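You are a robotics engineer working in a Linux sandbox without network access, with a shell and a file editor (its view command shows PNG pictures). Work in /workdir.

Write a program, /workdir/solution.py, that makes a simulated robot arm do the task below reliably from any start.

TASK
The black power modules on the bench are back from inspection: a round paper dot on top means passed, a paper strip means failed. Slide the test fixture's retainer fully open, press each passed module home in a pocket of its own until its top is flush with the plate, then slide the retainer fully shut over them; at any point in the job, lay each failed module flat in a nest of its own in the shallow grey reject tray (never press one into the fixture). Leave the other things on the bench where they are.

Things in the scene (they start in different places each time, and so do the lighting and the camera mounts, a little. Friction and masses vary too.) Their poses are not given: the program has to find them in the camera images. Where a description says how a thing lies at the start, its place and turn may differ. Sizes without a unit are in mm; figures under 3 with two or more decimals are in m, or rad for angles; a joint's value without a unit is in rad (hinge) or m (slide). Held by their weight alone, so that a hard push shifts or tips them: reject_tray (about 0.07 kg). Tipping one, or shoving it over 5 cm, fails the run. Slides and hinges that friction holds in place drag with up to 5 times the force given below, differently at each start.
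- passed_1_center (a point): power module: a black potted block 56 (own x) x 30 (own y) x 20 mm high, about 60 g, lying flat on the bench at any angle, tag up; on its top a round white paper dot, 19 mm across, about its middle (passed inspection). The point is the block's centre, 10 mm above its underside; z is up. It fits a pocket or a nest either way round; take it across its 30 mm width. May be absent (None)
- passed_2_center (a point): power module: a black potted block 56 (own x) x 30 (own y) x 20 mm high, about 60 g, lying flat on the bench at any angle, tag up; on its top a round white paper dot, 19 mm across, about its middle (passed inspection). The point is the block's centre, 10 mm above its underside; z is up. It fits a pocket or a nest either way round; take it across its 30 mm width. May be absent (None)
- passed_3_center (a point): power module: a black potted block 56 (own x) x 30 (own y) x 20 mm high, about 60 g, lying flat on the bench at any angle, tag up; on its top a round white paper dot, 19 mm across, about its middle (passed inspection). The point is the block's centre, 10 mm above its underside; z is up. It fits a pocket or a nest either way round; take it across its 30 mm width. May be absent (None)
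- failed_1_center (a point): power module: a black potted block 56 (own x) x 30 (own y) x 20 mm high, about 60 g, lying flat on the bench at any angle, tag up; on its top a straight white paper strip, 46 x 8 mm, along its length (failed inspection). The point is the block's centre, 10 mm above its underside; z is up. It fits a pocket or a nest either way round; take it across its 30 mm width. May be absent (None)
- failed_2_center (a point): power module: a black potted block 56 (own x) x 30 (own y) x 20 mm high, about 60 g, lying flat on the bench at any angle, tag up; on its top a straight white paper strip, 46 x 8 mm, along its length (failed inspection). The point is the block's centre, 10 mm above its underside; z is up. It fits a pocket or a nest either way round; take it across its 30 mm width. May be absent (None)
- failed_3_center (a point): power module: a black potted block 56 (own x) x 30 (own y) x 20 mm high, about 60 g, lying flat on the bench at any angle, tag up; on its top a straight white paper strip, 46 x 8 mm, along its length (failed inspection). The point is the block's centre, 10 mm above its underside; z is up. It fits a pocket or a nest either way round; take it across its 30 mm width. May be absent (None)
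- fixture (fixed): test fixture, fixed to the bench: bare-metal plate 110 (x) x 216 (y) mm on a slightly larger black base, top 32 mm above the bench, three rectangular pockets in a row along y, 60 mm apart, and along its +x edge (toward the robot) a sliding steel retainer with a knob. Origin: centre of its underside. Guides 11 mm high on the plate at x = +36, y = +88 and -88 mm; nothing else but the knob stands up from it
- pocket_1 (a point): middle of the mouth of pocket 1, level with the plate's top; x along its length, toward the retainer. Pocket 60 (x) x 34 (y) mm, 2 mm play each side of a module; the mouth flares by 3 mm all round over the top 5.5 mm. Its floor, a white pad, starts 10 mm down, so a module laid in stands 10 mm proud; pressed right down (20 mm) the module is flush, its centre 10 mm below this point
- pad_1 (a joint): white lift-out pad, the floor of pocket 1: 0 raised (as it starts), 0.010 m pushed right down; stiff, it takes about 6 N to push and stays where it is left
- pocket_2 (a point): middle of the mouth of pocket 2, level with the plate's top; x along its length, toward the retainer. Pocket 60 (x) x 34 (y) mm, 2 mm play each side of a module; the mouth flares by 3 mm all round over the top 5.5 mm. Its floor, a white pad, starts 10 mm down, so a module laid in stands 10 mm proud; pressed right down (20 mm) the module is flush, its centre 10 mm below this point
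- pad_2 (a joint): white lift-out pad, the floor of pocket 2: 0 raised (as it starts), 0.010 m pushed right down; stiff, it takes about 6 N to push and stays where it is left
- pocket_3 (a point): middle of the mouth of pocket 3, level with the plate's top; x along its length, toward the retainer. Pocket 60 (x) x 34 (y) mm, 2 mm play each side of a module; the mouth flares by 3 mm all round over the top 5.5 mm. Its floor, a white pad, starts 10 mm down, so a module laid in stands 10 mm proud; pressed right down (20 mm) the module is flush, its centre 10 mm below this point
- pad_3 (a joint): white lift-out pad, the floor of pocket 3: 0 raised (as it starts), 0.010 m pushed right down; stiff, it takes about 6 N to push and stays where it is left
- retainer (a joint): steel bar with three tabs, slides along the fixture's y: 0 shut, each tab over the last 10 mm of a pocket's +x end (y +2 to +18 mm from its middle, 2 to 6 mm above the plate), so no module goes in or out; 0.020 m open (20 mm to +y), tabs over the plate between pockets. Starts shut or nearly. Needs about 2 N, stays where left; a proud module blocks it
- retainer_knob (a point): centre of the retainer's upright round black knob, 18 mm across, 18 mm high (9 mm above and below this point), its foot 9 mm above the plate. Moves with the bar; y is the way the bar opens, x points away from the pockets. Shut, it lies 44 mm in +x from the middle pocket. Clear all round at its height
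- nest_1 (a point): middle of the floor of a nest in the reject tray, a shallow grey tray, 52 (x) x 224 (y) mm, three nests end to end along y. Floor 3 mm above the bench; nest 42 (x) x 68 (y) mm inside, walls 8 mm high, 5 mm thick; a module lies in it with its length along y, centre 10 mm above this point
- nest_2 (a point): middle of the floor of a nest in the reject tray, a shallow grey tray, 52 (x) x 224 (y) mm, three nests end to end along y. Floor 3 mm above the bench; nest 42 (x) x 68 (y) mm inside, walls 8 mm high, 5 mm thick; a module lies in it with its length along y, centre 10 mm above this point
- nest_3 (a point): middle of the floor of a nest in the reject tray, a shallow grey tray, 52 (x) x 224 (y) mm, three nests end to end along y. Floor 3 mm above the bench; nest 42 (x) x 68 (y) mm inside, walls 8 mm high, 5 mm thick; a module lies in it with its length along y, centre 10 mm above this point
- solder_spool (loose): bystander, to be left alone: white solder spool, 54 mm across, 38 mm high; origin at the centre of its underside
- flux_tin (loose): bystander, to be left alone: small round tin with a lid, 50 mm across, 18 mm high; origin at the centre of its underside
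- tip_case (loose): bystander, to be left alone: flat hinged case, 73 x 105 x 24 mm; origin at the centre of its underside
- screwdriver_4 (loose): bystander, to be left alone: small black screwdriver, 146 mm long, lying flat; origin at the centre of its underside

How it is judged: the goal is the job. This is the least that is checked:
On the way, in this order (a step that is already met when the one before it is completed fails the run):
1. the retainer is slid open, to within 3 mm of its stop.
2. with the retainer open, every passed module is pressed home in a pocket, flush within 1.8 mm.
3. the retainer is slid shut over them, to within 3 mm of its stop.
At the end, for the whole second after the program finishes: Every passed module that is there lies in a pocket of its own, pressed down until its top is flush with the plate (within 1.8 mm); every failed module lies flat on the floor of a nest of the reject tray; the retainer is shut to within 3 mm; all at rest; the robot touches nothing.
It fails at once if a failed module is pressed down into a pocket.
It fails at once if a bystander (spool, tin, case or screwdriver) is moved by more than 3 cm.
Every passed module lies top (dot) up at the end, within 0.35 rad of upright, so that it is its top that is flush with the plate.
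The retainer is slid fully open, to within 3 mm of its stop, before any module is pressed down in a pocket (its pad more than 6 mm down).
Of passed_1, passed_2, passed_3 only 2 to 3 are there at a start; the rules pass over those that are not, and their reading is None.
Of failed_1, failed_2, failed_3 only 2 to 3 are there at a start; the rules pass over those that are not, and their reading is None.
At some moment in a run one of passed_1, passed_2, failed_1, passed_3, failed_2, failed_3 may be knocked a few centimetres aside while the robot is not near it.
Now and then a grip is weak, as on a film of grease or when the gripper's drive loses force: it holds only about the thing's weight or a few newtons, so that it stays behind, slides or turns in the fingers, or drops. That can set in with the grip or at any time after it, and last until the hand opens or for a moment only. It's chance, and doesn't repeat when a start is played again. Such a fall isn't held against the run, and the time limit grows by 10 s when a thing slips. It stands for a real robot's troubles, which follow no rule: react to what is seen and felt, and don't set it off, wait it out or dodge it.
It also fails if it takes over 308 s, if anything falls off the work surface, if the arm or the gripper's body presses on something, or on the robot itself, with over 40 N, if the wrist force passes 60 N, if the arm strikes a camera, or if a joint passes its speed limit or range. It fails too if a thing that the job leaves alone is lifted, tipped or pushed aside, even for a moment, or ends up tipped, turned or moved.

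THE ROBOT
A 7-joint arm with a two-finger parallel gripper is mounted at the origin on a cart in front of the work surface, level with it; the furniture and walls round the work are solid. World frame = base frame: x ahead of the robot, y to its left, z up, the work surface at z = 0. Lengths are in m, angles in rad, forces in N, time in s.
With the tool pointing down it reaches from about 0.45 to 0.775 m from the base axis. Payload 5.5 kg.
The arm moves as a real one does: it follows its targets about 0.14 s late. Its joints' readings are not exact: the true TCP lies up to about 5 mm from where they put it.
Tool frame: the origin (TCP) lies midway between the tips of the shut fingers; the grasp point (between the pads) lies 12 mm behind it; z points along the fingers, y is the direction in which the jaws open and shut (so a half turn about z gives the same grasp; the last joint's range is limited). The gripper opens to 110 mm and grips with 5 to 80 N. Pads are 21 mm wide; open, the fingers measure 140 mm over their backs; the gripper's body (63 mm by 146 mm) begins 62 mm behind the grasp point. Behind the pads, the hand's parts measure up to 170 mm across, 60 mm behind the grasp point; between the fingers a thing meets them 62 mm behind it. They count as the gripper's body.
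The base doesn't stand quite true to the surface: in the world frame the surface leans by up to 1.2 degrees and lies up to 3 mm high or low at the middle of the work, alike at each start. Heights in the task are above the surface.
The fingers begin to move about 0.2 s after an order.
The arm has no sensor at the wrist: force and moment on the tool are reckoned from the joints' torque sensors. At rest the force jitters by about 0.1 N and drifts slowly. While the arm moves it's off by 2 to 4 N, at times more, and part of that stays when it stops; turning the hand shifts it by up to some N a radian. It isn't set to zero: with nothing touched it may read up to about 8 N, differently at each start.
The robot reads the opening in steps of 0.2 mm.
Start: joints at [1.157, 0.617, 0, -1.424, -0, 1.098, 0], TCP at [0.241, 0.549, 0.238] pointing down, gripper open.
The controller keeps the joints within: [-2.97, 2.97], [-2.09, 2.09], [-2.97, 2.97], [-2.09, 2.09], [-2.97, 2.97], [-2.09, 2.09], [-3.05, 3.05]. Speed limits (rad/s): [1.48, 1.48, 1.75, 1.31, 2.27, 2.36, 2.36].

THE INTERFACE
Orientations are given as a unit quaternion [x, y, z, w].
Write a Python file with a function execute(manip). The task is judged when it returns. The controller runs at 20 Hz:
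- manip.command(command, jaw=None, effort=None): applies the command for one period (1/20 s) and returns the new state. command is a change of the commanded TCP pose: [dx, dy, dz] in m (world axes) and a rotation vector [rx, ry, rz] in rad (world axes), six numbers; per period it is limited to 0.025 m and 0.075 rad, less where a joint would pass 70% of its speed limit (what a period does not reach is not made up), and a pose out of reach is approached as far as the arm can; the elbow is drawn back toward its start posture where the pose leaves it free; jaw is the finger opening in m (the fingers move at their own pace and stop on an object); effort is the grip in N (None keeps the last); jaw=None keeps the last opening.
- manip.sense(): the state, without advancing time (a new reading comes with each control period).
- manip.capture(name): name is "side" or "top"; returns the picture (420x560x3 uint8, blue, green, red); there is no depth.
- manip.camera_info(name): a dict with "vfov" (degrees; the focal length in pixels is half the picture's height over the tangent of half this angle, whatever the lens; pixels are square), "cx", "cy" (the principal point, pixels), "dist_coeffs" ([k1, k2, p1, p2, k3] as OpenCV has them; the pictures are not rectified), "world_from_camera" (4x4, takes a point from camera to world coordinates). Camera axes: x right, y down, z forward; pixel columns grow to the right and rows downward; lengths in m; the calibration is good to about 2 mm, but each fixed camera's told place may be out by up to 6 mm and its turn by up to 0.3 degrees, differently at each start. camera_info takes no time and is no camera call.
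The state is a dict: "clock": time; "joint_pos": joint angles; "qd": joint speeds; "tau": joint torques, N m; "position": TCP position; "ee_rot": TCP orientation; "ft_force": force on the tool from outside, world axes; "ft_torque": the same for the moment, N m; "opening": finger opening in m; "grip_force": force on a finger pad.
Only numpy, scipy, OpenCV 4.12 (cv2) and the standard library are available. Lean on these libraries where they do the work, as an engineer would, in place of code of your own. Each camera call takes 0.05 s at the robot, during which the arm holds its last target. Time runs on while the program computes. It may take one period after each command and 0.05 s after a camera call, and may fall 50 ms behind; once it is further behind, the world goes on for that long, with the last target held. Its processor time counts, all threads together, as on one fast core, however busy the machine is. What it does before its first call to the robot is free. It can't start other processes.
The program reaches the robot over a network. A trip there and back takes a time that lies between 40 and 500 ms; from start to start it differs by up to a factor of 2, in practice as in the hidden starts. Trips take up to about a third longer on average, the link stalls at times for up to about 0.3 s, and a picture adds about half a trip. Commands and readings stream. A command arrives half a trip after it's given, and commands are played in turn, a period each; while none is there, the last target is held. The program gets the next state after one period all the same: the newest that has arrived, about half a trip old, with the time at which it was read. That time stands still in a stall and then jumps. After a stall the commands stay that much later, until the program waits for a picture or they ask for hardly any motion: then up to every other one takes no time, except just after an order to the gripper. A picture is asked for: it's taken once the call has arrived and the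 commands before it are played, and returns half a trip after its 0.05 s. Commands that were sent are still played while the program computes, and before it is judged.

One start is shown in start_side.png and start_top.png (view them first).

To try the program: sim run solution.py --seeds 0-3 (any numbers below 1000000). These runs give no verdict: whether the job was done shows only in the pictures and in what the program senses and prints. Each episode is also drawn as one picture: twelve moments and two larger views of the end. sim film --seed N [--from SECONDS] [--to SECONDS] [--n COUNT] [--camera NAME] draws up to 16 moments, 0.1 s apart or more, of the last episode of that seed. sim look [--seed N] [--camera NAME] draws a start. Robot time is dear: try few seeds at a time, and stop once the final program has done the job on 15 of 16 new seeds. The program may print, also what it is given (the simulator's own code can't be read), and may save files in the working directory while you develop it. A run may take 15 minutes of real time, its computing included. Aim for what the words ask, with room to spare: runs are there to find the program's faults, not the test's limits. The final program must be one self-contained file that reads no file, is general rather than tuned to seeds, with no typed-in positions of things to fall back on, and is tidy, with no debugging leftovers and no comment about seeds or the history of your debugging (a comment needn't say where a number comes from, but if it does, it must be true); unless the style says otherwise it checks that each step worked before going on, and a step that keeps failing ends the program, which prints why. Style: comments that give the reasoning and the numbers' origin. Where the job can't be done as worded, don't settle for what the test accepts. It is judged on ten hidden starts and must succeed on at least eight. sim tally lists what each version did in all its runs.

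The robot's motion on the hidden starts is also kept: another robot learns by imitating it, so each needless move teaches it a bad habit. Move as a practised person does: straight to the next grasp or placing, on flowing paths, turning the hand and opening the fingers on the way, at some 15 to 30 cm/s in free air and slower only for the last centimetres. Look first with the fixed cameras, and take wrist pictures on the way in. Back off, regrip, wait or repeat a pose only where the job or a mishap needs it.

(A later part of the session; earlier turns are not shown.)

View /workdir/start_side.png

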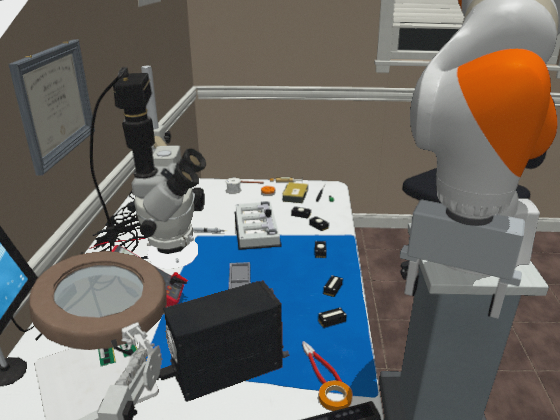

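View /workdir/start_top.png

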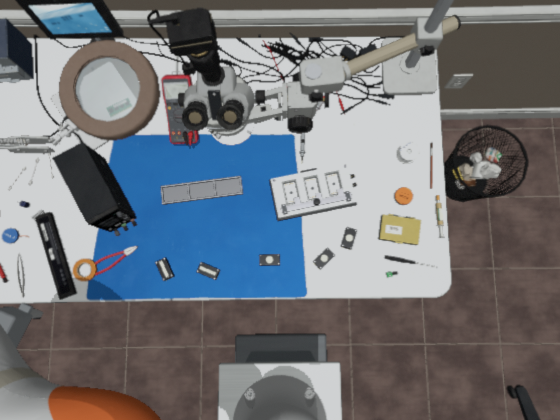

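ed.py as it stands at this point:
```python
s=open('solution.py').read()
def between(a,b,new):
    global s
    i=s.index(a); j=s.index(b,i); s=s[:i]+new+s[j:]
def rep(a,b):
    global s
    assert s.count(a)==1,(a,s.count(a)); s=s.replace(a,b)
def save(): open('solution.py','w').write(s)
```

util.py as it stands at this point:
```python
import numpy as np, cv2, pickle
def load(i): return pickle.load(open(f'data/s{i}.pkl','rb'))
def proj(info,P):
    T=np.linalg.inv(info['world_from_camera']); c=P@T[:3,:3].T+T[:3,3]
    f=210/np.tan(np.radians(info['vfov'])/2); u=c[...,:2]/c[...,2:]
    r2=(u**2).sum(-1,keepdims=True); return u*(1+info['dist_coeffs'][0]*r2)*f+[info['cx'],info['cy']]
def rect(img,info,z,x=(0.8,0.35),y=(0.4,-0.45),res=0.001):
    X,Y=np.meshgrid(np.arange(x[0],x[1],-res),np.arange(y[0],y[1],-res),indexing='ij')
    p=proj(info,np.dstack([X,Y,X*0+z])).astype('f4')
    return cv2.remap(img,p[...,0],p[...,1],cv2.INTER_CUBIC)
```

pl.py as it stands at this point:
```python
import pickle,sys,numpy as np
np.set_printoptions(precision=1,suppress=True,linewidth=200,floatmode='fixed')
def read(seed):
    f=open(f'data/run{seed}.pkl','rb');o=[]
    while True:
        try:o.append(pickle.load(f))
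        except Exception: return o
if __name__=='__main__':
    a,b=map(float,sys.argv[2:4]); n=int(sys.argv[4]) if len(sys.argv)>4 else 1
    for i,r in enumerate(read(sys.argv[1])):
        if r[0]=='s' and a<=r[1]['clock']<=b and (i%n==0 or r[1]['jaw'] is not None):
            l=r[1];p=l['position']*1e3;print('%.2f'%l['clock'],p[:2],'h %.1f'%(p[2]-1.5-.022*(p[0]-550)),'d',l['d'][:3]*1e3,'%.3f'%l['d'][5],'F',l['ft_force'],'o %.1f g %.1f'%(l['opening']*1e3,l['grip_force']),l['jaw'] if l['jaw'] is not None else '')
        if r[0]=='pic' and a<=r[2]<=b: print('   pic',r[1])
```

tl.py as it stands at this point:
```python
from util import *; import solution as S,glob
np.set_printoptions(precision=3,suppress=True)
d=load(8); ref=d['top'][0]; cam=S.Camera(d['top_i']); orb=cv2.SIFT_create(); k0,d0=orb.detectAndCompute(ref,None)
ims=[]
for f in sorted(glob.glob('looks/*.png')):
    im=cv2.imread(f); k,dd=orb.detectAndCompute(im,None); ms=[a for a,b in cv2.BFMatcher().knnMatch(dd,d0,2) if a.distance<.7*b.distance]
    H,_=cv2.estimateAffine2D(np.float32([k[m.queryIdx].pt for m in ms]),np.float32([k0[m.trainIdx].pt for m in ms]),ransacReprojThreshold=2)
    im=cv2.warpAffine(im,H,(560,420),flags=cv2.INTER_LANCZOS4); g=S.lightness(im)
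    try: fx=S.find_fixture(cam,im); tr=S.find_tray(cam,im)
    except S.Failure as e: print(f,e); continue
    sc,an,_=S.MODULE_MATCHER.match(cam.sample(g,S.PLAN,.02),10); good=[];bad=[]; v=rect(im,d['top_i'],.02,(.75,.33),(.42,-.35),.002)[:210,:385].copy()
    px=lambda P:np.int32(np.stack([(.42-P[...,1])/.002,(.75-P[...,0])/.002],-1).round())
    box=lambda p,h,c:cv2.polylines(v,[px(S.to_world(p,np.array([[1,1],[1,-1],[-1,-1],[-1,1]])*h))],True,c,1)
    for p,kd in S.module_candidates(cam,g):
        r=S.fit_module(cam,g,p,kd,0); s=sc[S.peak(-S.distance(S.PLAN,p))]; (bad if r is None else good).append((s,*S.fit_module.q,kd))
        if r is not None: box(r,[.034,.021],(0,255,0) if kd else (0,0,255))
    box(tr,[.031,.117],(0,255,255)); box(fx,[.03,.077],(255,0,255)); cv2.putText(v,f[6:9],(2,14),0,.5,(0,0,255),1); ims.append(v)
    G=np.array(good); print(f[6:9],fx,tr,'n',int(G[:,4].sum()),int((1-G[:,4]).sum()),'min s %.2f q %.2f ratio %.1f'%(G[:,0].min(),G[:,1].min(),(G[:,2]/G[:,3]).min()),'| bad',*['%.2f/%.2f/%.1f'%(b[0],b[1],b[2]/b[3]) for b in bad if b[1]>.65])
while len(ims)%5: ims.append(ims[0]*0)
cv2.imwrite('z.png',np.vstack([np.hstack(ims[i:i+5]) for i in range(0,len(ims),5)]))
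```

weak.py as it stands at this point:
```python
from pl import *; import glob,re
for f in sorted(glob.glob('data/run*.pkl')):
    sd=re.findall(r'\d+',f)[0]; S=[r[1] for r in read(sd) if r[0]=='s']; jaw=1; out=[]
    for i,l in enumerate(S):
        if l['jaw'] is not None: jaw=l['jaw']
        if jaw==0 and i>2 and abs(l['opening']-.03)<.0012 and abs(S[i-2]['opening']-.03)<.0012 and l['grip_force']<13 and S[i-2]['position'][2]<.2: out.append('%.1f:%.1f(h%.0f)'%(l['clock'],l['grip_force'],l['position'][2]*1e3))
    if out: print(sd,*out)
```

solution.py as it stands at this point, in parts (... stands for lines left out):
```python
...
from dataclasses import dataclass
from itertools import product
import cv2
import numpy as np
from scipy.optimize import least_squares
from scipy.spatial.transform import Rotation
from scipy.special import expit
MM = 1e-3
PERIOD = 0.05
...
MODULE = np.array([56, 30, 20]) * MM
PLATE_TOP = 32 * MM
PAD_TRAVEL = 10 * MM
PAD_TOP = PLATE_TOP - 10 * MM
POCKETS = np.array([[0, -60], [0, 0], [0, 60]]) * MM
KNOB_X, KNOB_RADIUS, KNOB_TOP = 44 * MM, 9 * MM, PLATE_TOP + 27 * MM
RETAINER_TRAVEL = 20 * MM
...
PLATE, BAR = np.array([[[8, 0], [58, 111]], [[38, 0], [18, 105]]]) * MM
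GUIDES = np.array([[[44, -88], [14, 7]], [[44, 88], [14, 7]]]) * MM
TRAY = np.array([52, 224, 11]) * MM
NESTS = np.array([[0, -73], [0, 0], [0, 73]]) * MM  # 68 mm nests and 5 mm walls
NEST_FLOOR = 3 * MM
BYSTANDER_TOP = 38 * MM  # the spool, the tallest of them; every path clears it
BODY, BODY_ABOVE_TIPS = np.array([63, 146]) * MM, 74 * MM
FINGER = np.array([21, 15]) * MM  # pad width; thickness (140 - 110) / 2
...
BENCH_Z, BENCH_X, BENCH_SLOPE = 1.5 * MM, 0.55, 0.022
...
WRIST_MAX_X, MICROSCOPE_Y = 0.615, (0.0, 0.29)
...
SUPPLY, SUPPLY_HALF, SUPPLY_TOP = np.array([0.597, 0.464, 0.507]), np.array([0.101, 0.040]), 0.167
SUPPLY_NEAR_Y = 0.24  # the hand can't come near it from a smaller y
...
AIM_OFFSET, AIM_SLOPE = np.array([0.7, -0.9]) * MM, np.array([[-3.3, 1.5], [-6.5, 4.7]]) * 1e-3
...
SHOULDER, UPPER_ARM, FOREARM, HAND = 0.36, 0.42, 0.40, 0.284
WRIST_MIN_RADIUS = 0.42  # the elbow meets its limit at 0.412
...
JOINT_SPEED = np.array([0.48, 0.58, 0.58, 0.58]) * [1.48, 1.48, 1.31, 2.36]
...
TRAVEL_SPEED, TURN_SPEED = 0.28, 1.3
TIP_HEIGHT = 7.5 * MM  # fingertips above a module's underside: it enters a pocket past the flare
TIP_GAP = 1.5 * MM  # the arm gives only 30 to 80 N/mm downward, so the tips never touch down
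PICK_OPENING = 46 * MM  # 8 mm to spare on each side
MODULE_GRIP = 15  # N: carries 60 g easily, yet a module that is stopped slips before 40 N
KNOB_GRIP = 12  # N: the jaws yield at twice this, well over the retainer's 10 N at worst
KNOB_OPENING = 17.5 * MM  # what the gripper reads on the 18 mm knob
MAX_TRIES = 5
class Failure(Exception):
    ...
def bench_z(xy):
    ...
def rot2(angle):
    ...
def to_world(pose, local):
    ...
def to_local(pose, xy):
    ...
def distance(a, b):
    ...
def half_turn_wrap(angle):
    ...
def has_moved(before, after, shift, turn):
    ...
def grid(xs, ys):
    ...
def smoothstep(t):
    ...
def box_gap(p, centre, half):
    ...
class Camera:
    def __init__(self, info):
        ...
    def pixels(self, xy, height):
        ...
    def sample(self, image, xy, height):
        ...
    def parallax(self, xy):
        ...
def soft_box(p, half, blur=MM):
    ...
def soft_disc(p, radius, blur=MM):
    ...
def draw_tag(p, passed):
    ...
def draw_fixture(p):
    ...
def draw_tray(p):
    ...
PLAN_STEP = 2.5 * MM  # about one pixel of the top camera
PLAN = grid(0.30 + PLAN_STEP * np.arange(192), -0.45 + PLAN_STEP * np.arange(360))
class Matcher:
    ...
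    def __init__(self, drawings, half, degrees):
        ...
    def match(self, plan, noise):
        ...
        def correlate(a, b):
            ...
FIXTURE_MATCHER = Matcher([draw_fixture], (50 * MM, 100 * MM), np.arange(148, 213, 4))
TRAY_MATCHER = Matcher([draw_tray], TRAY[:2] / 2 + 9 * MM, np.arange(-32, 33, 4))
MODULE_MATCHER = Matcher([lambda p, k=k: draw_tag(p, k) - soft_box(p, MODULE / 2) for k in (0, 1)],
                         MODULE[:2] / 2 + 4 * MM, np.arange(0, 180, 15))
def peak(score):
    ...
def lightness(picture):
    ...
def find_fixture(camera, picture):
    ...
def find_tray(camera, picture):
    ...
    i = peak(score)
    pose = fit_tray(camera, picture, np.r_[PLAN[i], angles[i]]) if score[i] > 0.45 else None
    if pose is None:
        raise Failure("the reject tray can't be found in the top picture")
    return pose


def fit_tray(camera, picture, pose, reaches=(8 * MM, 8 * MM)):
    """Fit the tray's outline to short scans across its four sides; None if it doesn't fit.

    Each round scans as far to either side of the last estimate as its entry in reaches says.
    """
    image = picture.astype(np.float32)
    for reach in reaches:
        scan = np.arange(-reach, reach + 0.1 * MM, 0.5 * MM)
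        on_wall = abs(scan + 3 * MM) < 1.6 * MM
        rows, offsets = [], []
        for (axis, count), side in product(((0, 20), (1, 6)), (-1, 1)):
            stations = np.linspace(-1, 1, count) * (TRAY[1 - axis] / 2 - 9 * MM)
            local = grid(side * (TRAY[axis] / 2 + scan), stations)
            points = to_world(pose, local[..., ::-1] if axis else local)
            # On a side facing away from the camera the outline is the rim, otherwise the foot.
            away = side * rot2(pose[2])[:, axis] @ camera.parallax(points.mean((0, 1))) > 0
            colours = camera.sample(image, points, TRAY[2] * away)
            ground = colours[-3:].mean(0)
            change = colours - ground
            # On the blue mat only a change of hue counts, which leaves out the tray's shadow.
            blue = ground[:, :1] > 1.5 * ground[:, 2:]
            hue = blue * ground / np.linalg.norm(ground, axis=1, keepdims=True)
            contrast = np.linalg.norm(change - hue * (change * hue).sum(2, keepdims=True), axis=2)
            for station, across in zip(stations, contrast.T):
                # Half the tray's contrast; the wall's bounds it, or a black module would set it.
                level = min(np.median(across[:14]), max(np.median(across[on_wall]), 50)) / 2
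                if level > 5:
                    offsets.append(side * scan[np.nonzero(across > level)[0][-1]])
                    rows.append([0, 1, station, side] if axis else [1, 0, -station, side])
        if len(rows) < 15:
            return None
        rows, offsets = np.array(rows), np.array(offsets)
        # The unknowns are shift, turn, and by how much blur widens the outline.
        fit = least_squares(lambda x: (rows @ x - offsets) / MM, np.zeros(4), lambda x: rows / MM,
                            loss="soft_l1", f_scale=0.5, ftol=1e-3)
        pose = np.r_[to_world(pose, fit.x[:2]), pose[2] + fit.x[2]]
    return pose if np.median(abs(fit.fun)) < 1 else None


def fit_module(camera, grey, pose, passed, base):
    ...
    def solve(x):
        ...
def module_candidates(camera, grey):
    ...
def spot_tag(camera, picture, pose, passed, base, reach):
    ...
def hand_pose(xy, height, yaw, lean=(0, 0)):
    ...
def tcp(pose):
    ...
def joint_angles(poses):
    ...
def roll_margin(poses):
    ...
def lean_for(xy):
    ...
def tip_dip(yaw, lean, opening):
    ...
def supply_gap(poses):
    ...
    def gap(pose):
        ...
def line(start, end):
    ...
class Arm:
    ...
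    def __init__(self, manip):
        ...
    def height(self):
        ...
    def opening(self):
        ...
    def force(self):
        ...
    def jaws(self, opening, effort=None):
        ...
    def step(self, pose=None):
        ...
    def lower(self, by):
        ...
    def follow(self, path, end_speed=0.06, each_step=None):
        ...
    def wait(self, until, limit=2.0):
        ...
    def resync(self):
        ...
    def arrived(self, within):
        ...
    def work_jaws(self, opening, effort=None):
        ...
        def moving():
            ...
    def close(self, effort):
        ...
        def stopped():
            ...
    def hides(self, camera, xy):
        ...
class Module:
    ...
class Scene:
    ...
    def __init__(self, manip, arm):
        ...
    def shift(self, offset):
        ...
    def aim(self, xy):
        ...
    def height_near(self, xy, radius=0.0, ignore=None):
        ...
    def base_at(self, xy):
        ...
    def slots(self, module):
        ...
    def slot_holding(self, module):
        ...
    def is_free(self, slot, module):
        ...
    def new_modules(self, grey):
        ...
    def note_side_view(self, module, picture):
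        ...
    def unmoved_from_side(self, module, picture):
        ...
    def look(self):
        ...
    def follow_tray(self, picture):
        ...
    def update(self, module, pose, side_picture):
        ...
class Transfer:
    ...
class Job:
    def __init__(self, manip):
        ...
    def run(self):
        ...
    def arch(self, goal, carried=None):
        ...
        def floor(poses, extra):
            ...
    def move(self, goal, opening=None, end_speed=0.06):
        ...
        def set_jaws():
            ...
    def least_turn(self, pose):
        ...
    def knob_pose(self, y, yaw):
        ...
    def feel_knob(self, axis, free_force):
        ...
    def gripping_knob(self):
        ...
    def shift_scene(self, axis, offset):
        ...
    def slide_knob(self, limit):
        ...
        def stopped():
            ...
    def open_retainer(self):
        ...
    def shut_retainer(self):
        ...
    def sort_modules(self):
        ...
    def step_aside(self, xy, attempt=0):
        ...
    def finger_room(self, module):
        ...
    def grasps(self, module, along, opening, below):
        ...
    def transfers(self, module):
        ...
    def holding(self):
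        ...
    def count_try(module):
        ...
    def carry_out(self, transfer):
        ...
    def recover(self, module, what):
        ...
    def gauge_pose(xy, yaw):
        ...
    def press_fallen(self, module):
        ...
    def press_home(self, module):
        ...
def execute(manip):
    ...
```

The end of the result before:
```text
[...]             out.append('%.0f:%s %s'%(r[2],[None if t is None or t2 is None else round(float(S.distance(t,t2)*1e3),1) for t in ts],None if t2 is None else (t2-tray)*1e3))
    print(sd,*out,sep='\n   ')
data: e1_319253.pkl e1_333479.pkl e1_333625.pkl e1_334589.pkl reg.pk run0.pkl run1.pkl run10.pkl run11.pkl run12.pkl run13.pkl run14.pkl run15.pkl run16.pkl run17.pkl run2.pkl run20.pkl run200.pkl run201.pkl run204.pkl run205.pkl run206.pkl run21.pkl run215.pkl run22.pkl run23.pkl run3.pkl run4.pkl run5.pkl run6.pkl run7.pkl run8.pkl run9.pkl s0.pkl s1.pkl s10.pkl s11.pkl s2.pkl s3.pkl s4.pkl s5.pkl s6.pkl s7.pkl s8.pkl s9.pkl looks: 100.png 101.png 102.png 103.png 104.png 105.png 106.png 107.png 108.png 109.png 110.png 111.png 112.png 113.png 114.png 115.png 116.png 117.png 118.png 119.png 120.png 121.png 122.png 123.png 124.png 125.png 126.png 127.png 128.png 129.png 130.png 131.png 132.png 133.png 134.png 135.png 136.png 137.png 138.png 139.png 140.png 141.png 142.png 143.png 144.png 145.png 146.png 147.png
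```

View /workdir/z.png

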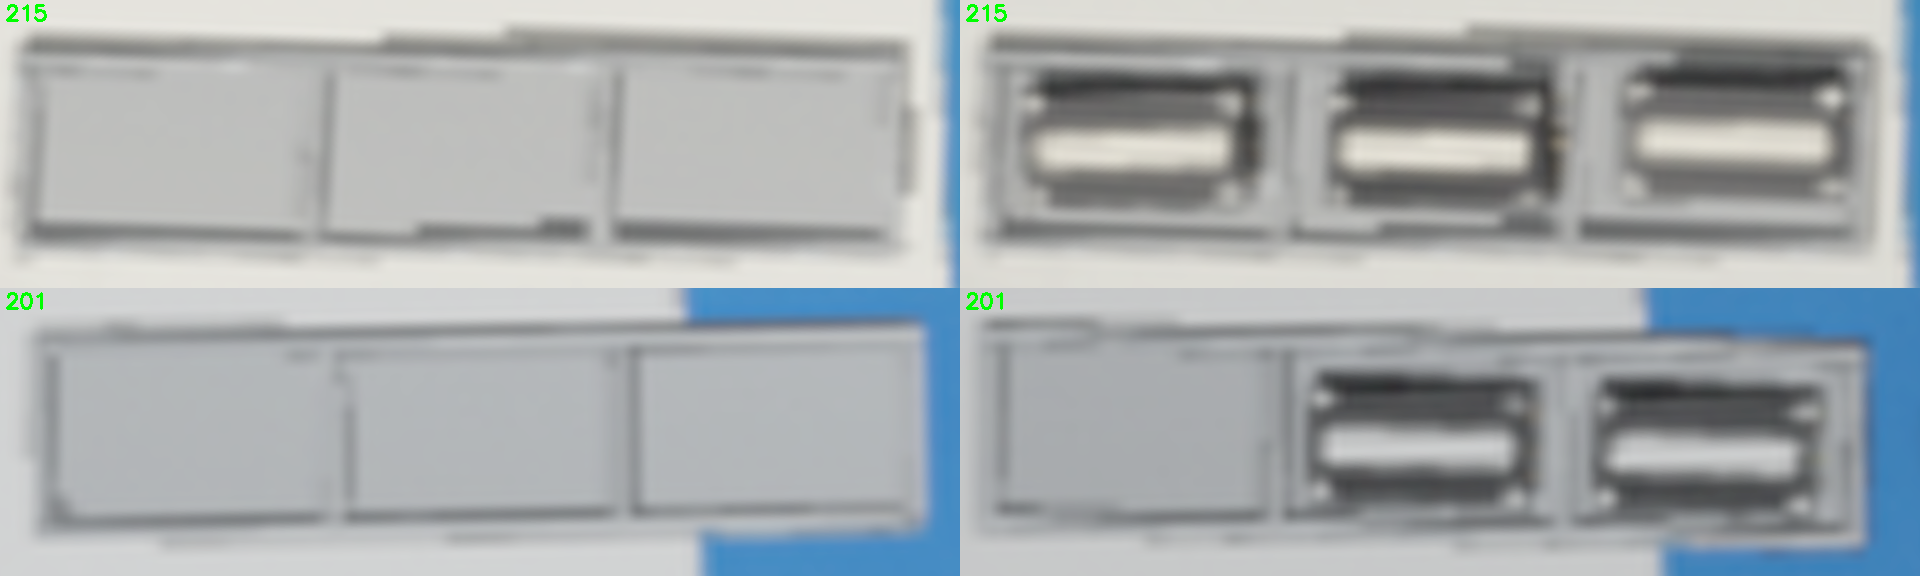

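```bash
cd /workdir && python3 - <<'P'
from ed import *
rep('''def fit_tray(camera, picture, pose, reaches=(8 * MM, 8 * MM)):''','''def mat_edge(camera, picture):
    """Mask of the pixels between the blue mat and the white bench, which is lighter than the tray."""
    blue, red = picture[..., 0], picture[..., 2]
    white = np.percentile(camera.sample(red, PLAN[::4, ::4], 0), 90)
    near_mat, near_bench = (cv2.dilate(mask.astype(np.float32), np.ones((5, 5)))
                            for mask in (blue > 1.5 * red, red > 0.9 * white))
    return near_mat * near_bench


def fit_tray(camera, picture, pose, reaches=(8 * MM, 8 * MM)):''')
rep('''    Each round scans as far to either side of the last estimate as its entry in reaches says.
    """
    image = picture.astype(np.float32)
''','''    Each round scans as far to either side of the last estimate as its entry in reaches says.
    Scans that meet the mat's edge are left out: they would take it for the tray's.
    """
    image, false_edge = picture.astype(np.float32), mat_edge(camera, picture)
''')
rep('''            for station, across in zip(stations, contrast.T):
''','''            clean = camera.sample(false_edge, points, 0).max(0) < 0.5
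            for station, across in zip(stations[clean], contrast.T[clean]):
''')
save()
P
cat > tv3.py <<'P'
from util import *; import solution as S,v_b as O,glob,re; from pl import read
np.set_printoptions(precision=1,suppress=True,linewidth=200)
d=load(8); ref=d['top'][0]; orb=cv2.SIFT_create(); k0,d0=orb.detectAndCompute(ref,None)
import pickle,os
if os.path.exists('data/all.pk'): A=pickle.load(open('data/all.pk','rb'))
else:
    A=[]
    for f in sorted(glob.glob('looks/*.png')):
        im=cv2.imread(f); k,dd=orb.detectAndCompute(im,None); ms=[a for a,b in cv2.BFMatcher().knnMatch(dd,d0,2) if a.distance<.7*b.distance]
        H,_=cv2.estimateAffine2D(np.float32([k[m.queryIdx].pt for m in ms]),np.float32([k0[m.trainIdx].pt for m in ms]),ransacReprojThreshold=2)
        A.append((f[6:9],d['top_i'],cv2.warpAffine(im,H,(560,420),flags=cv2.INTER_LANCZOS4)))
    for f in sorted(glob.glob('data/run*.pkl')):
        R=read(re.findall(r'\d+',f)[0]); A.append((f[8:-4],R[0][1]['top'],next(r[3] for r in R if r[0]=='pic' and r[1]=='top')))
    pickle.dump(A,open('data/all.pk','wb'))
ls=S.least_squares; last={}
def spy(f,x0,j,**k):
    r=ls(f,x0,j,**k); last['r']=r; last['rows']=j(0)*1e-3; return r
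tiles=[]
for n,info,im in A:
    cam=S.Camera(info); S.least_squares=spy; t=S.find_tray(cam,im); S.least_squares=ls; o=O.find_tray(cam,im)
    rows,res=last['rows'],last['r'].fun; e=[res[(rows[:,1]!=0)&(rows[:,3]*s>0)] for s in(-1,1)]
    dd=S.to_local(o,t)*1e3
    print(n,'new-old',dd,'n',len(rows),'ends',[(len(x),round(float(np.median(x)),1) if len(x) else None) for x in e],'w %.1f'%(last['r'].x[3]*1e3))
    g=S.to_world(t,S.grid(np.arange(-32,32,.5),np.arange(-124,124,.5))*1e-3); a=cam.sample(im,g,.006).copy()
    for y in(-112,-36.5,36.5,112): cv2.line(a,(int((y+124)*2),0),(int((y+124)*2),40),(0,0,255),1)
    for x in(-26,26): cv2.line(a,(200,(x+32)*2),(290,(x+32)*2),(0,0,255),1)
    cv2.putText(a,n,(40,80),0,.6,(0,200,0),2); tiles.append(a)
while len(tiles)%8: tiles.append(tiles[0]*0)
h=len(tiles)//2
for k,T in enumerate((tiles[:h],tiles[h:])): cv2.imwrite(f'z{k}.png',np.vstack([np.hstack(T[i:i+4]) for i in range(0,len(T),4)]))
P
python3 tv3.py
```

```text
100 new-old [-0.0  0.1] n 50 ends [(6, -0.9), (6, 0.7)] w -0.2
101 new-old [0.0 0.0] n 52 ends [(6, 0.3), (6, -0.4)] w -0.6
102 new-old [0.0 0.0] n 50 ends [(6, -0.5), (6, 0.2)] w -0.0
103 new-old [0.0 0.0] n 52 ends [(6, 0.6), (6, -0.6)] w -0.8
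104 new-old [0.1 0.0] n 50 ends [(6, -0.5), (6, 0.2)] w -0.9
105 new-old [0.1 0.0] n 50 ends [(6, 0.2), (6, -0.1)] w -0.6
106 new-old [0.0 0.0] n 52 ends [(6, -0.5), (6, 0.8)] w -0.6
107 new-old [0.0 0.0] n 50 ends [(6, 0.0), (6, 0.1)] w 0.4
108 new-old [0.0 0.0] n 51 ends [(6, 0.1), (6, 0.1)] w 0.0
109 new-old [0.0 0.0] n 52 ends [(6, 0.1), (6, 0.0)] w -0.5
110 new-old [0.0 0.0] n 52 ends [(6, 0.6), (6, -0.4)] w -0.4
111 new-old [0.0 0.0] n 52 ends [(6, -0.3), (6, 0.2)] w -0.3
112 new-old [ 0.0 -0.1] n 49 ends [(6, -0.1), (3, 0.0)] w -0.5
113 new-old [-0.0 -0.0] n 50 ends [(6, -0.6), (6, 0.4)] w -0.2
114 new-old [0.0 0.0] n 52 ends [(6, 0.2), (6, -0.4)] w -0.5
115 new-old [0.0 0.0] n 52 ends [(6, 0.8), (6, -0.7)] w -0.7
116 new-old [0.0 0.0] n 50 ends [(6, -0.1), (6, 0.1)] w -0.4
117 new-old [-0.0  0.0] n 50 ends [(6, -0.7), (6, 0.4)] w -0.1
118 new-old [0.0 0.0] n 52 ends [(6, 0.4), (6, -0.5)] w -0.9
119 new-old [-0.1  0.0] n 49 ends [(6, 0.2), (6, -0.0)] w -0.1
120 new-old [-0.0 -0.0] n 50 ends [(6, -0.6), (6, 0.3)] w -0.8
121 new-old [0.0 0.0] n 50 ends [(6, 0.1), (6, 0.0)] w -0.4
122 new-old [-0.0  0.0] n 49 ends [(6, -0.1), (6, -0.1)] w -0.6
123 new-old [0.0 0.0] n 52 ends [(6, -0.0), (6, 0.2)] w -0.4
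124 new-old [0.0 0.0] n 52 ends [(6, 0.0), (6, -0.3)] w -0.5
125 new-old [0.0 0.0] n 50 ends [(6, 0.6), (5, -0.7)] w -0.4
126 new-old [ 0.0 -0.8] n 46 ends [(6, 0.1), (0, None)] w -0.4
127 new-old [-0.0  0.0] n 50 ends [(6, -0.2), (6, 0.0)] w -0.7
128 new-old [0.0 0.0] n 52 ends [(6, 0.1), (6, -0.1)] w -0.7
129 new-old [0.0 0.0] n 52 ends [(6, 0.2), (6, -0.2)] w -0.6
130 new-old [0.0 0.0] n 52 ends [(6, 0.1), (6, -0.1)] w -0.6
131 new-old [ 0.0 -0.0] n 50 ends [(6, -0.2), (6, 0.2)] w -0.4
132 new-old [0.0 0.0] n 52 ends [(6, 0.3), (6, -0.1)] w -0.8
133 new-old [ 0.0 -0.0] n 49 ends [(6, -0.5), (6, 0.6)] w -0.4
134 new-old [0.0 0.0] n 52 ends [(6, -2.1), (6, 2.2)] w -1.1
135 new-old [0.0 0.0] n 51 ends [(6, 2.2), (6, -2.3)] w -0.1
136 new-old [0.0 0.0] n 50 ends [(6, 0.0), (6, 0.1)] w -0.3
137 new-old [-0.0  0.1] n 50 ends [(6, 0.2), (6, -0.2)] w -0.3
138 new-old [-0.0  0.1] n 50 ends [(6, -0.1), (6, -0.1)] w -0.4
139 new-old [ 0.0 -0.0] n 51 ends [(6, -0.3), (6, 0.1)] w -0.0
140 new-old [0.0 0.0] n 51 ends [(6, 1.3), (6, -0.8)] w -0.7
141 new-old [0.0 0.0] n 52 ends [(6, 0.2), (6, -0.3)] w -0.3
142 new-old [0.0 0.0] n 52 ends [(6, -0.1), (6, 0.0)] w -0.7
143 new-old [-0.0  0.0] n 50 ends [(6, 0.2), (6, -0.2)] w -0.6
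144 new-old [0.0 0.0] n 52 ends [(6, 0.4), (6, -0.6)] w -0.8
145 new-old [-0.0  0.0] n 50 ends [(6, -0.5), (6, 0.3)] w -0.7
146 new-old [-0.0 -0.0] n 50 ends [(6, -1.7), (6, 1.2)] w 0.4
147 new-old [0.0 0.0] n 52 ends [(6, 0.4), (6, -0.3)] w -0.3
0 new-old [-0.0 -0.0] n 50 ends [(6, 0.1), (6, 0.1)] w -0.5
1 new-old [0.0 0.0] n 52 ends [(6, 0.2), (6, -0.3)] w -0.7
10 new-old [0.0 0.0] n 50 ends [(6, -0.6), (6, 0.5)] w -0.5
11 new-old [-0.0  0.0] n 50 ends [(6, 0.4), (6, -0.4)] w 1.3
12 new-old [0.0 0.0] n 52 ends [(6, -0.1), (6, 0.1)] w -0.6
13 new-old [0.0 0.0] n 52 ends [(6, 0.2), (6, -0.1)] w -0.4
14 new-old [0.0 0.0] n 52 ends [(6, 0.4), (6, -0.3)] w -0.7
15 new-old [0.0 0.0] n 52 ends [(6, -0.2), (6, 0.1)] w -0.1
16 new-old [0.0 0.0] n 52 ends [(6, 0.6), (6, -0.7)] w -0.7
17 new-old [-0.0  0.0] n 50 ends [(6, -0.5), (6, 0.5)] w -0.2
2 new-old [-0.0 -0.4] n 48 ends [(6, 0.1), (2, -0.9)] w -0.5
20 new-old [0.0 0.0] n 52 ends [(6, 0.7), (6, -0.4)] w -0.3
200 new-old [-0.1 -3.9] n 46 ends [(6, 0.0), (0, None)] w -0.3
201 new-old [0.0 0.0] n 49 ends [(6, -0.1), (6, 0.1)] w -0.4
204 new-old [-0.0 -0.0] n 51 ends [(6, -0.3), (6, 0.3)] w -0.2
205 new-old [0.0 0.0] n 52 ends [(6, 0.0), (6, 0.3)] w 2.9
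206 new-old [-0.0  0.1] n 50 ends [(6, -0.5), (6, 0.4)] w -0.6
21 new-old [0.0 0.1] n 51 ends [(6, -0.2), (6, 0.3)] w -0.2
215 new-old [ 0.0 -3.9] n 46 ends [(6, -0.1), (0, None)] w -0.1
22 new-old [0.0 0.0] n 52 ends [(6, 0.4), (6, -0.4)] w -0.7
23 new-old [-0.0  0.0] n 50 ends [(6, 0.1), (6, 0.1)] w 0.0
3 new-old [0.0 0.0] n 52 ends [(6, 0.4), (6, -0.3)] w -0.6
4 new-old [-0.0 -0.0] n 50 ends [(6, -0.1), (6, 0.3)] w -0.7
5 new-old [0.0 0.0] n 52 ends [(6, -0.0), (6, 0.1)] w -0.8
6 new-old [ 0.1 -0.0] n 50 ends [(6, 0.2), (6, -0.0)] w -0.3
7 new-old [0.0 0.0] n 52 ends [(6, 0.3), (6, -0.6)] w -0.7
8 new-old [-0.1  0.0] n 52 ends [(6, 0.0), (6, 0.1)] w -0.2
9 new-old [0.0 0.0] n 52 ends [(6, 1.0), (6, -0.5)] w -0.5
```

View /workdir/z0.png

View /workdir/z1.png

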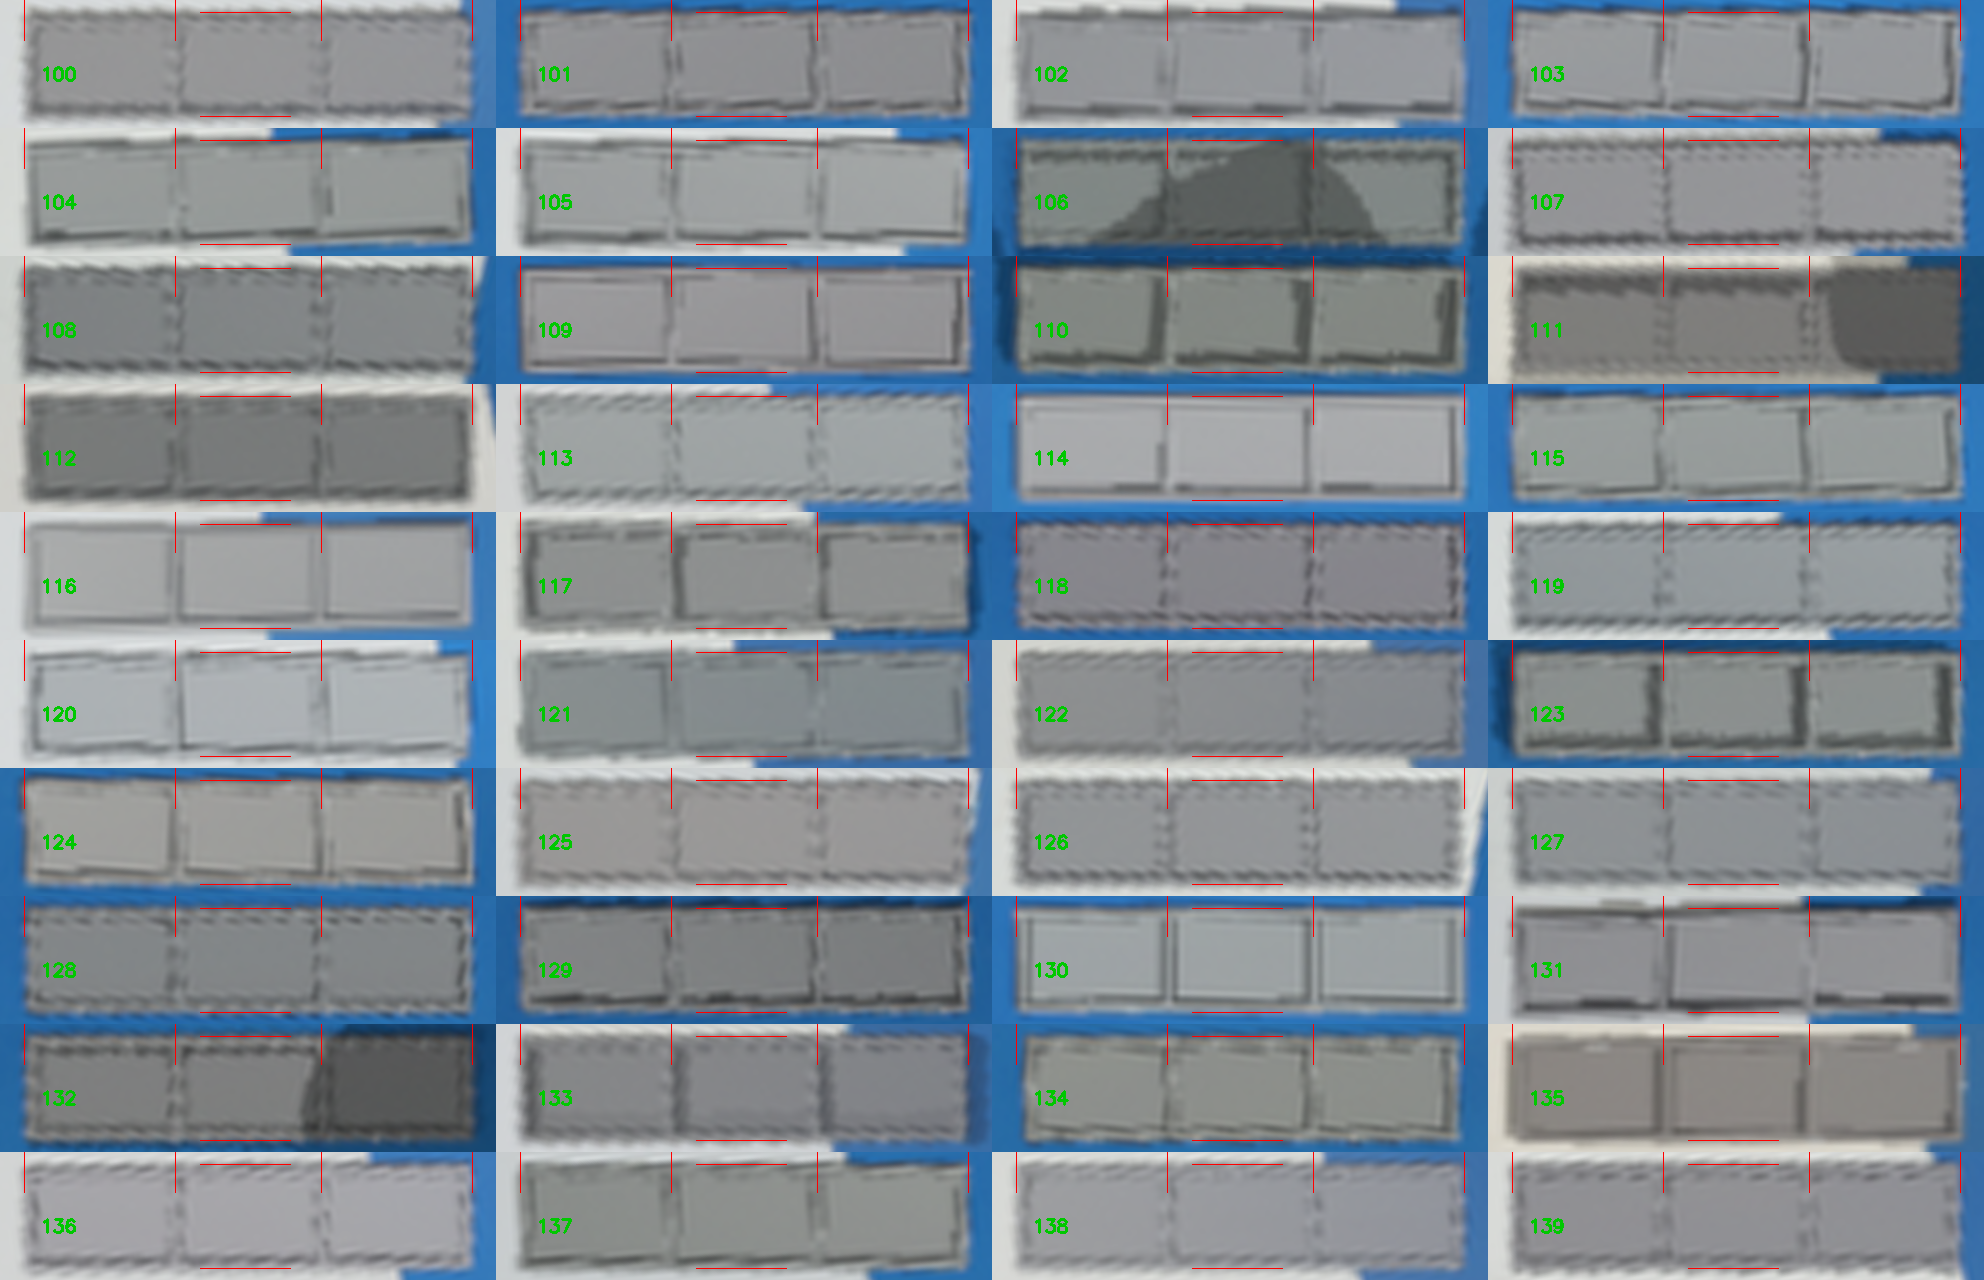

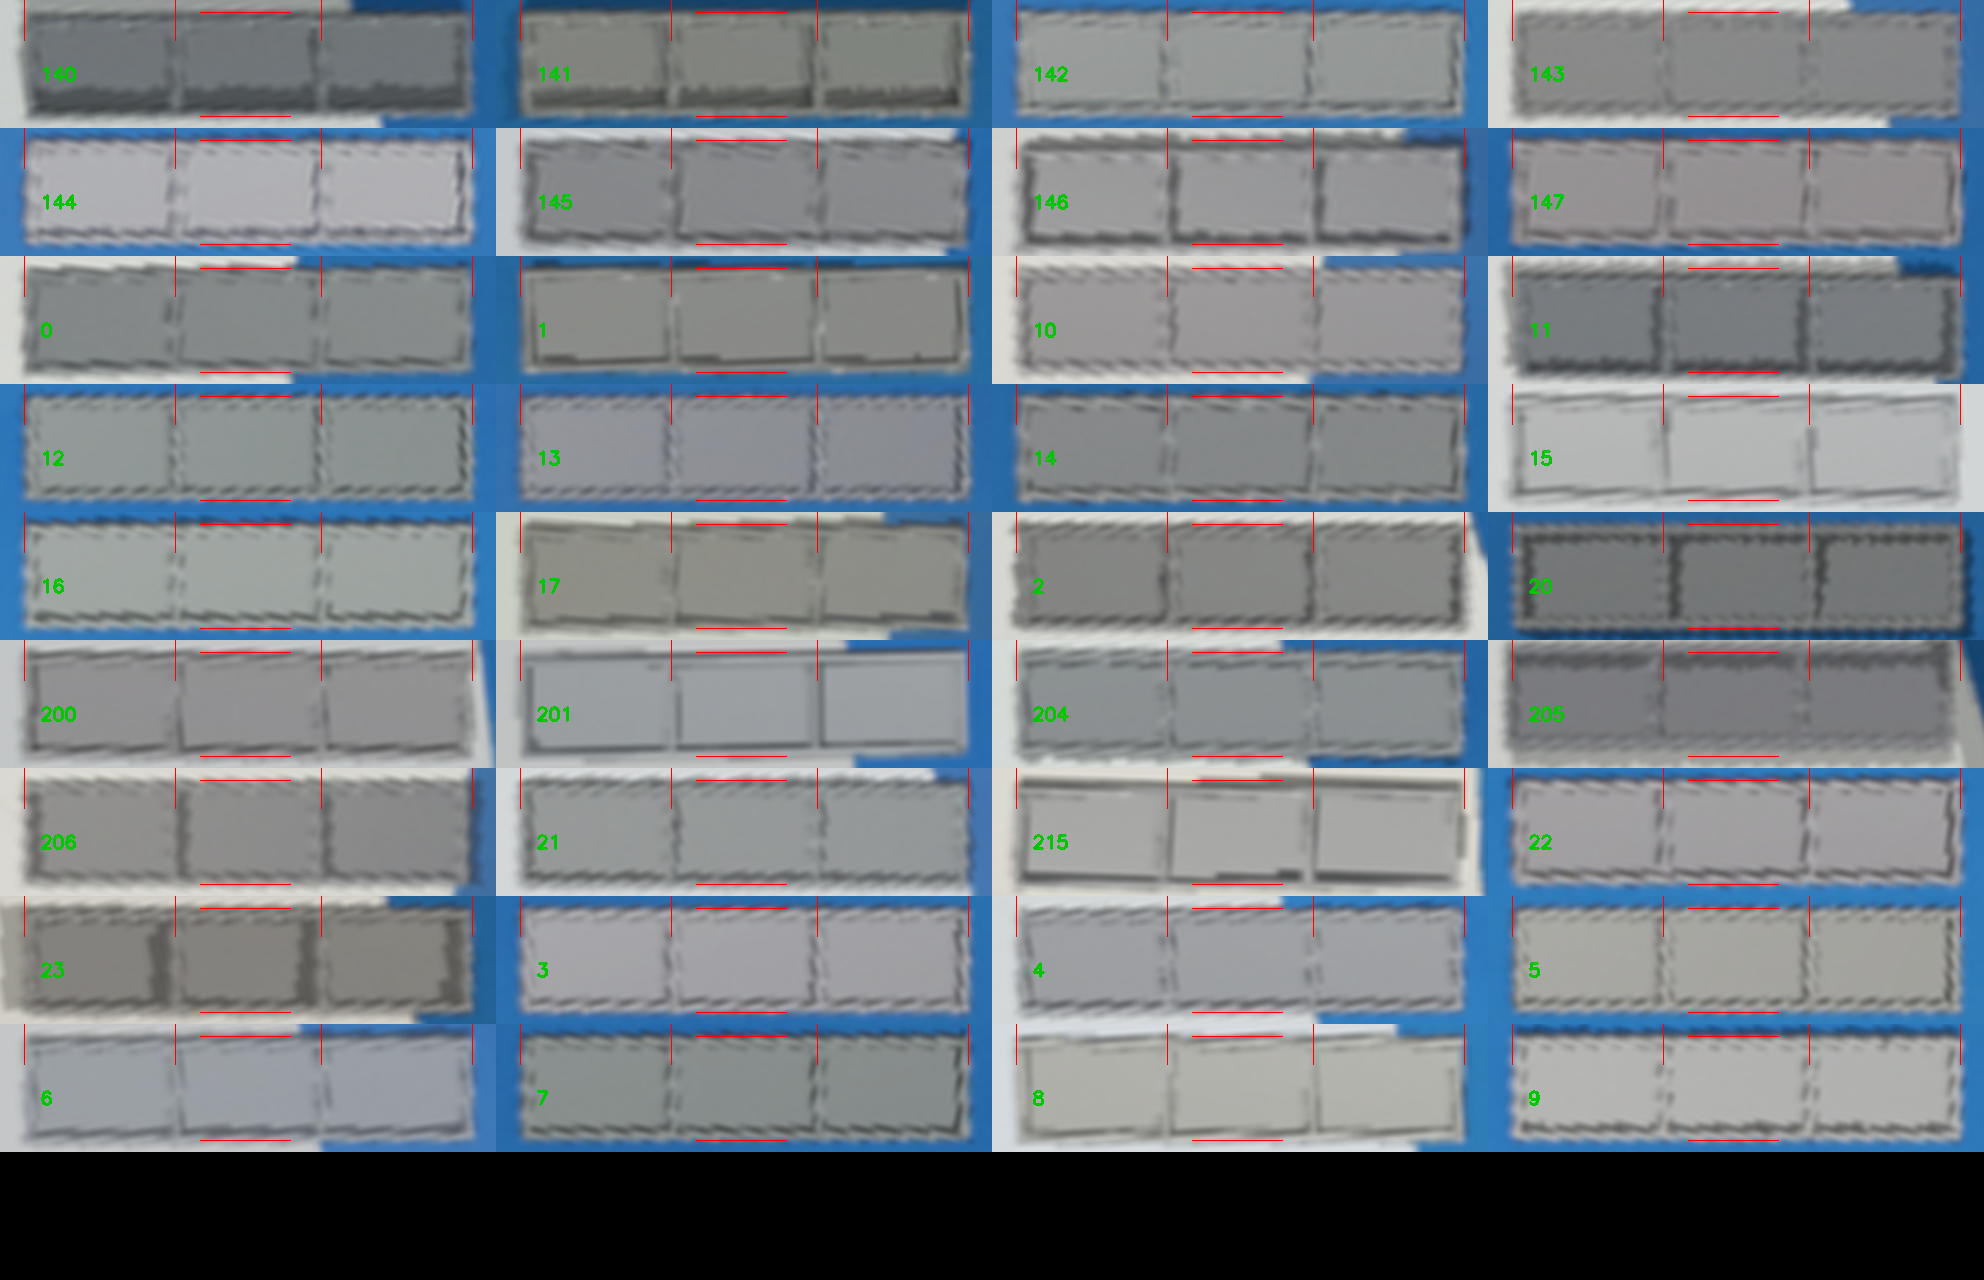

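```bash
cd /workdir && cp solution.py v_c.py && for fr in 0.65 0.75; do sed "s#max(np.median(across\[on_wall\]), 50)) / 2#max(np.median(across[on_wall]), 50)) * $fr#" v_c.py > v_t.py; sed 's/import solution as S,v_b as O/import v_t as S,v_c as O/' tv3.py > tv4.py; echo == $fr; python3 tv4.py > o.txt; python3 - <<'P'
import re,numpy as np
R=[]
for l in open('o.txt'):
    d=list(map(float,re.search(r'\[(.*?)\]',l)[1].split())); w=float(l.split()[-1]); R.append(d+[w])
    if max(map(abs,d))>.6 or w>0.2 or w<-1.9: print(l.strip())
R=np.array(R); print(len(R),R.mean(0),R.std(0))
P
done
```

```text
== 0.65
11 new-old [-0.1  0.2] n 50 ends [(6, 0.9), (6, -0.3)] w 0.4
15 new-old [-0.7  0.1] n 52 ends [(6, -0.1), (6, -0.1)] w -1.0
205 new-old [ 0.5 -0.6] n 52 ends [(6, -0.1), (6, 2.8)] w 1.8
76 [-0.09868421  0.08421053 -1.03026316] [0.17281982 0.15648493 0.43950323]
== 0.75
119 new-old [-0.8  0.1] n 49 ends [(6, 0.4), (6, -0.4)] w -1.6
120 new-old [-0.6  1.0] n 50 ends [(6, -0.3), (6, 0.2)] w -2.0
134 new-old [0.0 0.1] n 52 ends [(6, -1.7), (6, 2.1)] w -2.0
146 new-old [-0.1  0.9] n 50 ends [(6, -1.4), (6, 1.4)] w -0.8
15 new-old [-0.9  0.2] n 52 ends [(6, -0.0), (6, 0.0)] w -1.5
200 new-old [-0.7  0.1] n 46 ends [(6, 0.2), (0, None)] w -1.6
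205 new-old [ 1.5 -1.1] n 52 ends [(6, -0.0), (6, 1.3)] w 0.5
76 [-0.15        0.18421053 -1.46842105] [0.31643574 0.25958095 0.33568882]
```

```bash
cd /workdir && python3 - <<'P'
from ed import *
rep("""                # Half the tray's contrast; the wall's bounds it, or a black module would set it.
                level = min(np.median(across[:14]), max(np.median(across[on_wall]), 50)) / 2
                if level > 5:
""","""                # The edge is put at 0.7 of the tray's contrast, above that of most shadows on the
                # bench. The wall's contrast bounds it, or a black module would set the level.
                level = 0.7 * min(np.median(across[:14]), max(np.median(across[on_wall]), 50))
                if level > 7:
""")
rep("by how much blur widens the outline","by how much the outline seems wider than it is")
save()
P
cat > tv5.py <<'P'
import sys,importlib,glob,re,time,numpy as np; from pl import read; from scipy.spatial.transform import Rotation as Ro
S=importlib.import_module(sys.argv[1]); np.set_printoptions(precision=1,suppress=True); n=0; E=[]; T=[]; bad=0
for f in sorted(glob.glob('data/run*.pkl')):
    sd=re.findall(r'\d+',f)[0]; R=read(sd); cam=S.Camera(R[0][1]['top']); tray=None; out=[]
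    for r in R:
        if r[0]=='s': st=r[1]
        if r[0]=='pic' and r[1]=='top':
            if tray is None: tray=S.find_tray(cam,r[3]); continue
            a=S.Arm.__new__(S.Arm); a.state=st; a.position=st['position']; a.rotation=Ro.from_quat(st['ee_rot'])
            if any(a.hides(cam,xy) for xy in S.to_world(tray,1.2*S.NESTS)): continue
            W=np.array([22,14,8,8])*1e-3; t0=time.process_time(); t1=S.fit_tray(cam,r[3],tray,[.008]); T.append(time.process_time()-t0); t2=S.fit_tray(cam,r[3],tray,W); n+=1
            rs=np.random.RandomState(n); t3=S.fit_tray(cam,r[3],tray+rs.uniform(-1,1,3)*[.008,.012,.05],W); bad+=t3 is None or t2 is None or S.distance(t2,t3)>.002
            if t1 is None or S.has_moved(tray,t1,.002,.02): out.append('%.0f:%s'%(r[2],None if t2 is None else (t2-tray)*1e3))
            else: E.append(S.distance(t1,tray)*1e3)
    if out: print(sd,*out)
print(n,'rms %.2f'%np.sqrt(np.mean(np.square(E))),'bad refinds',bad,'cpu %.3f'%np.mean(T))
P
python3 tv5.py v_b; python3 tv5.py solution
```

```text
10 30:[  5.0  -0.3 -53.4]
14 42:[-1.1 -0.5 31.4] 51:[-2.5  0.7 27.7] 59:[-5.9  0.4 29.0] 65:[-6.0  0.4 28.7] 66:[-6.0  0.4 28.9]
201 38:[  1.5  -5.1 -25.7] 49:[  1.8  -5.2 -27.3]
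205 27:None
7 43:[ -4.3  -2.0 -70.7]
133 rms 0.24 bad refinds 10 cpu 0.007
10 30:[  5.2  -0.7 -51.9]
14 42:[-1.0 -0.4 31.7] 51:[-2.6  0.8 25.6] 59:[-5.8  0.4 29.6] 65:[-5.9  0.4 29.2] 66:[-5.9  0.4 29.0]
201 38:[  1.6  -5.3 -27.0] 49:[  1.8  -5.3 -28.2]
205 27:[-3.2 -0.4 29.1] 35:None 48:None
7 43:[ -4.2  -2.2 -71.0]
133 rms 0.22 bad refinds 7 cpu 0.010
```

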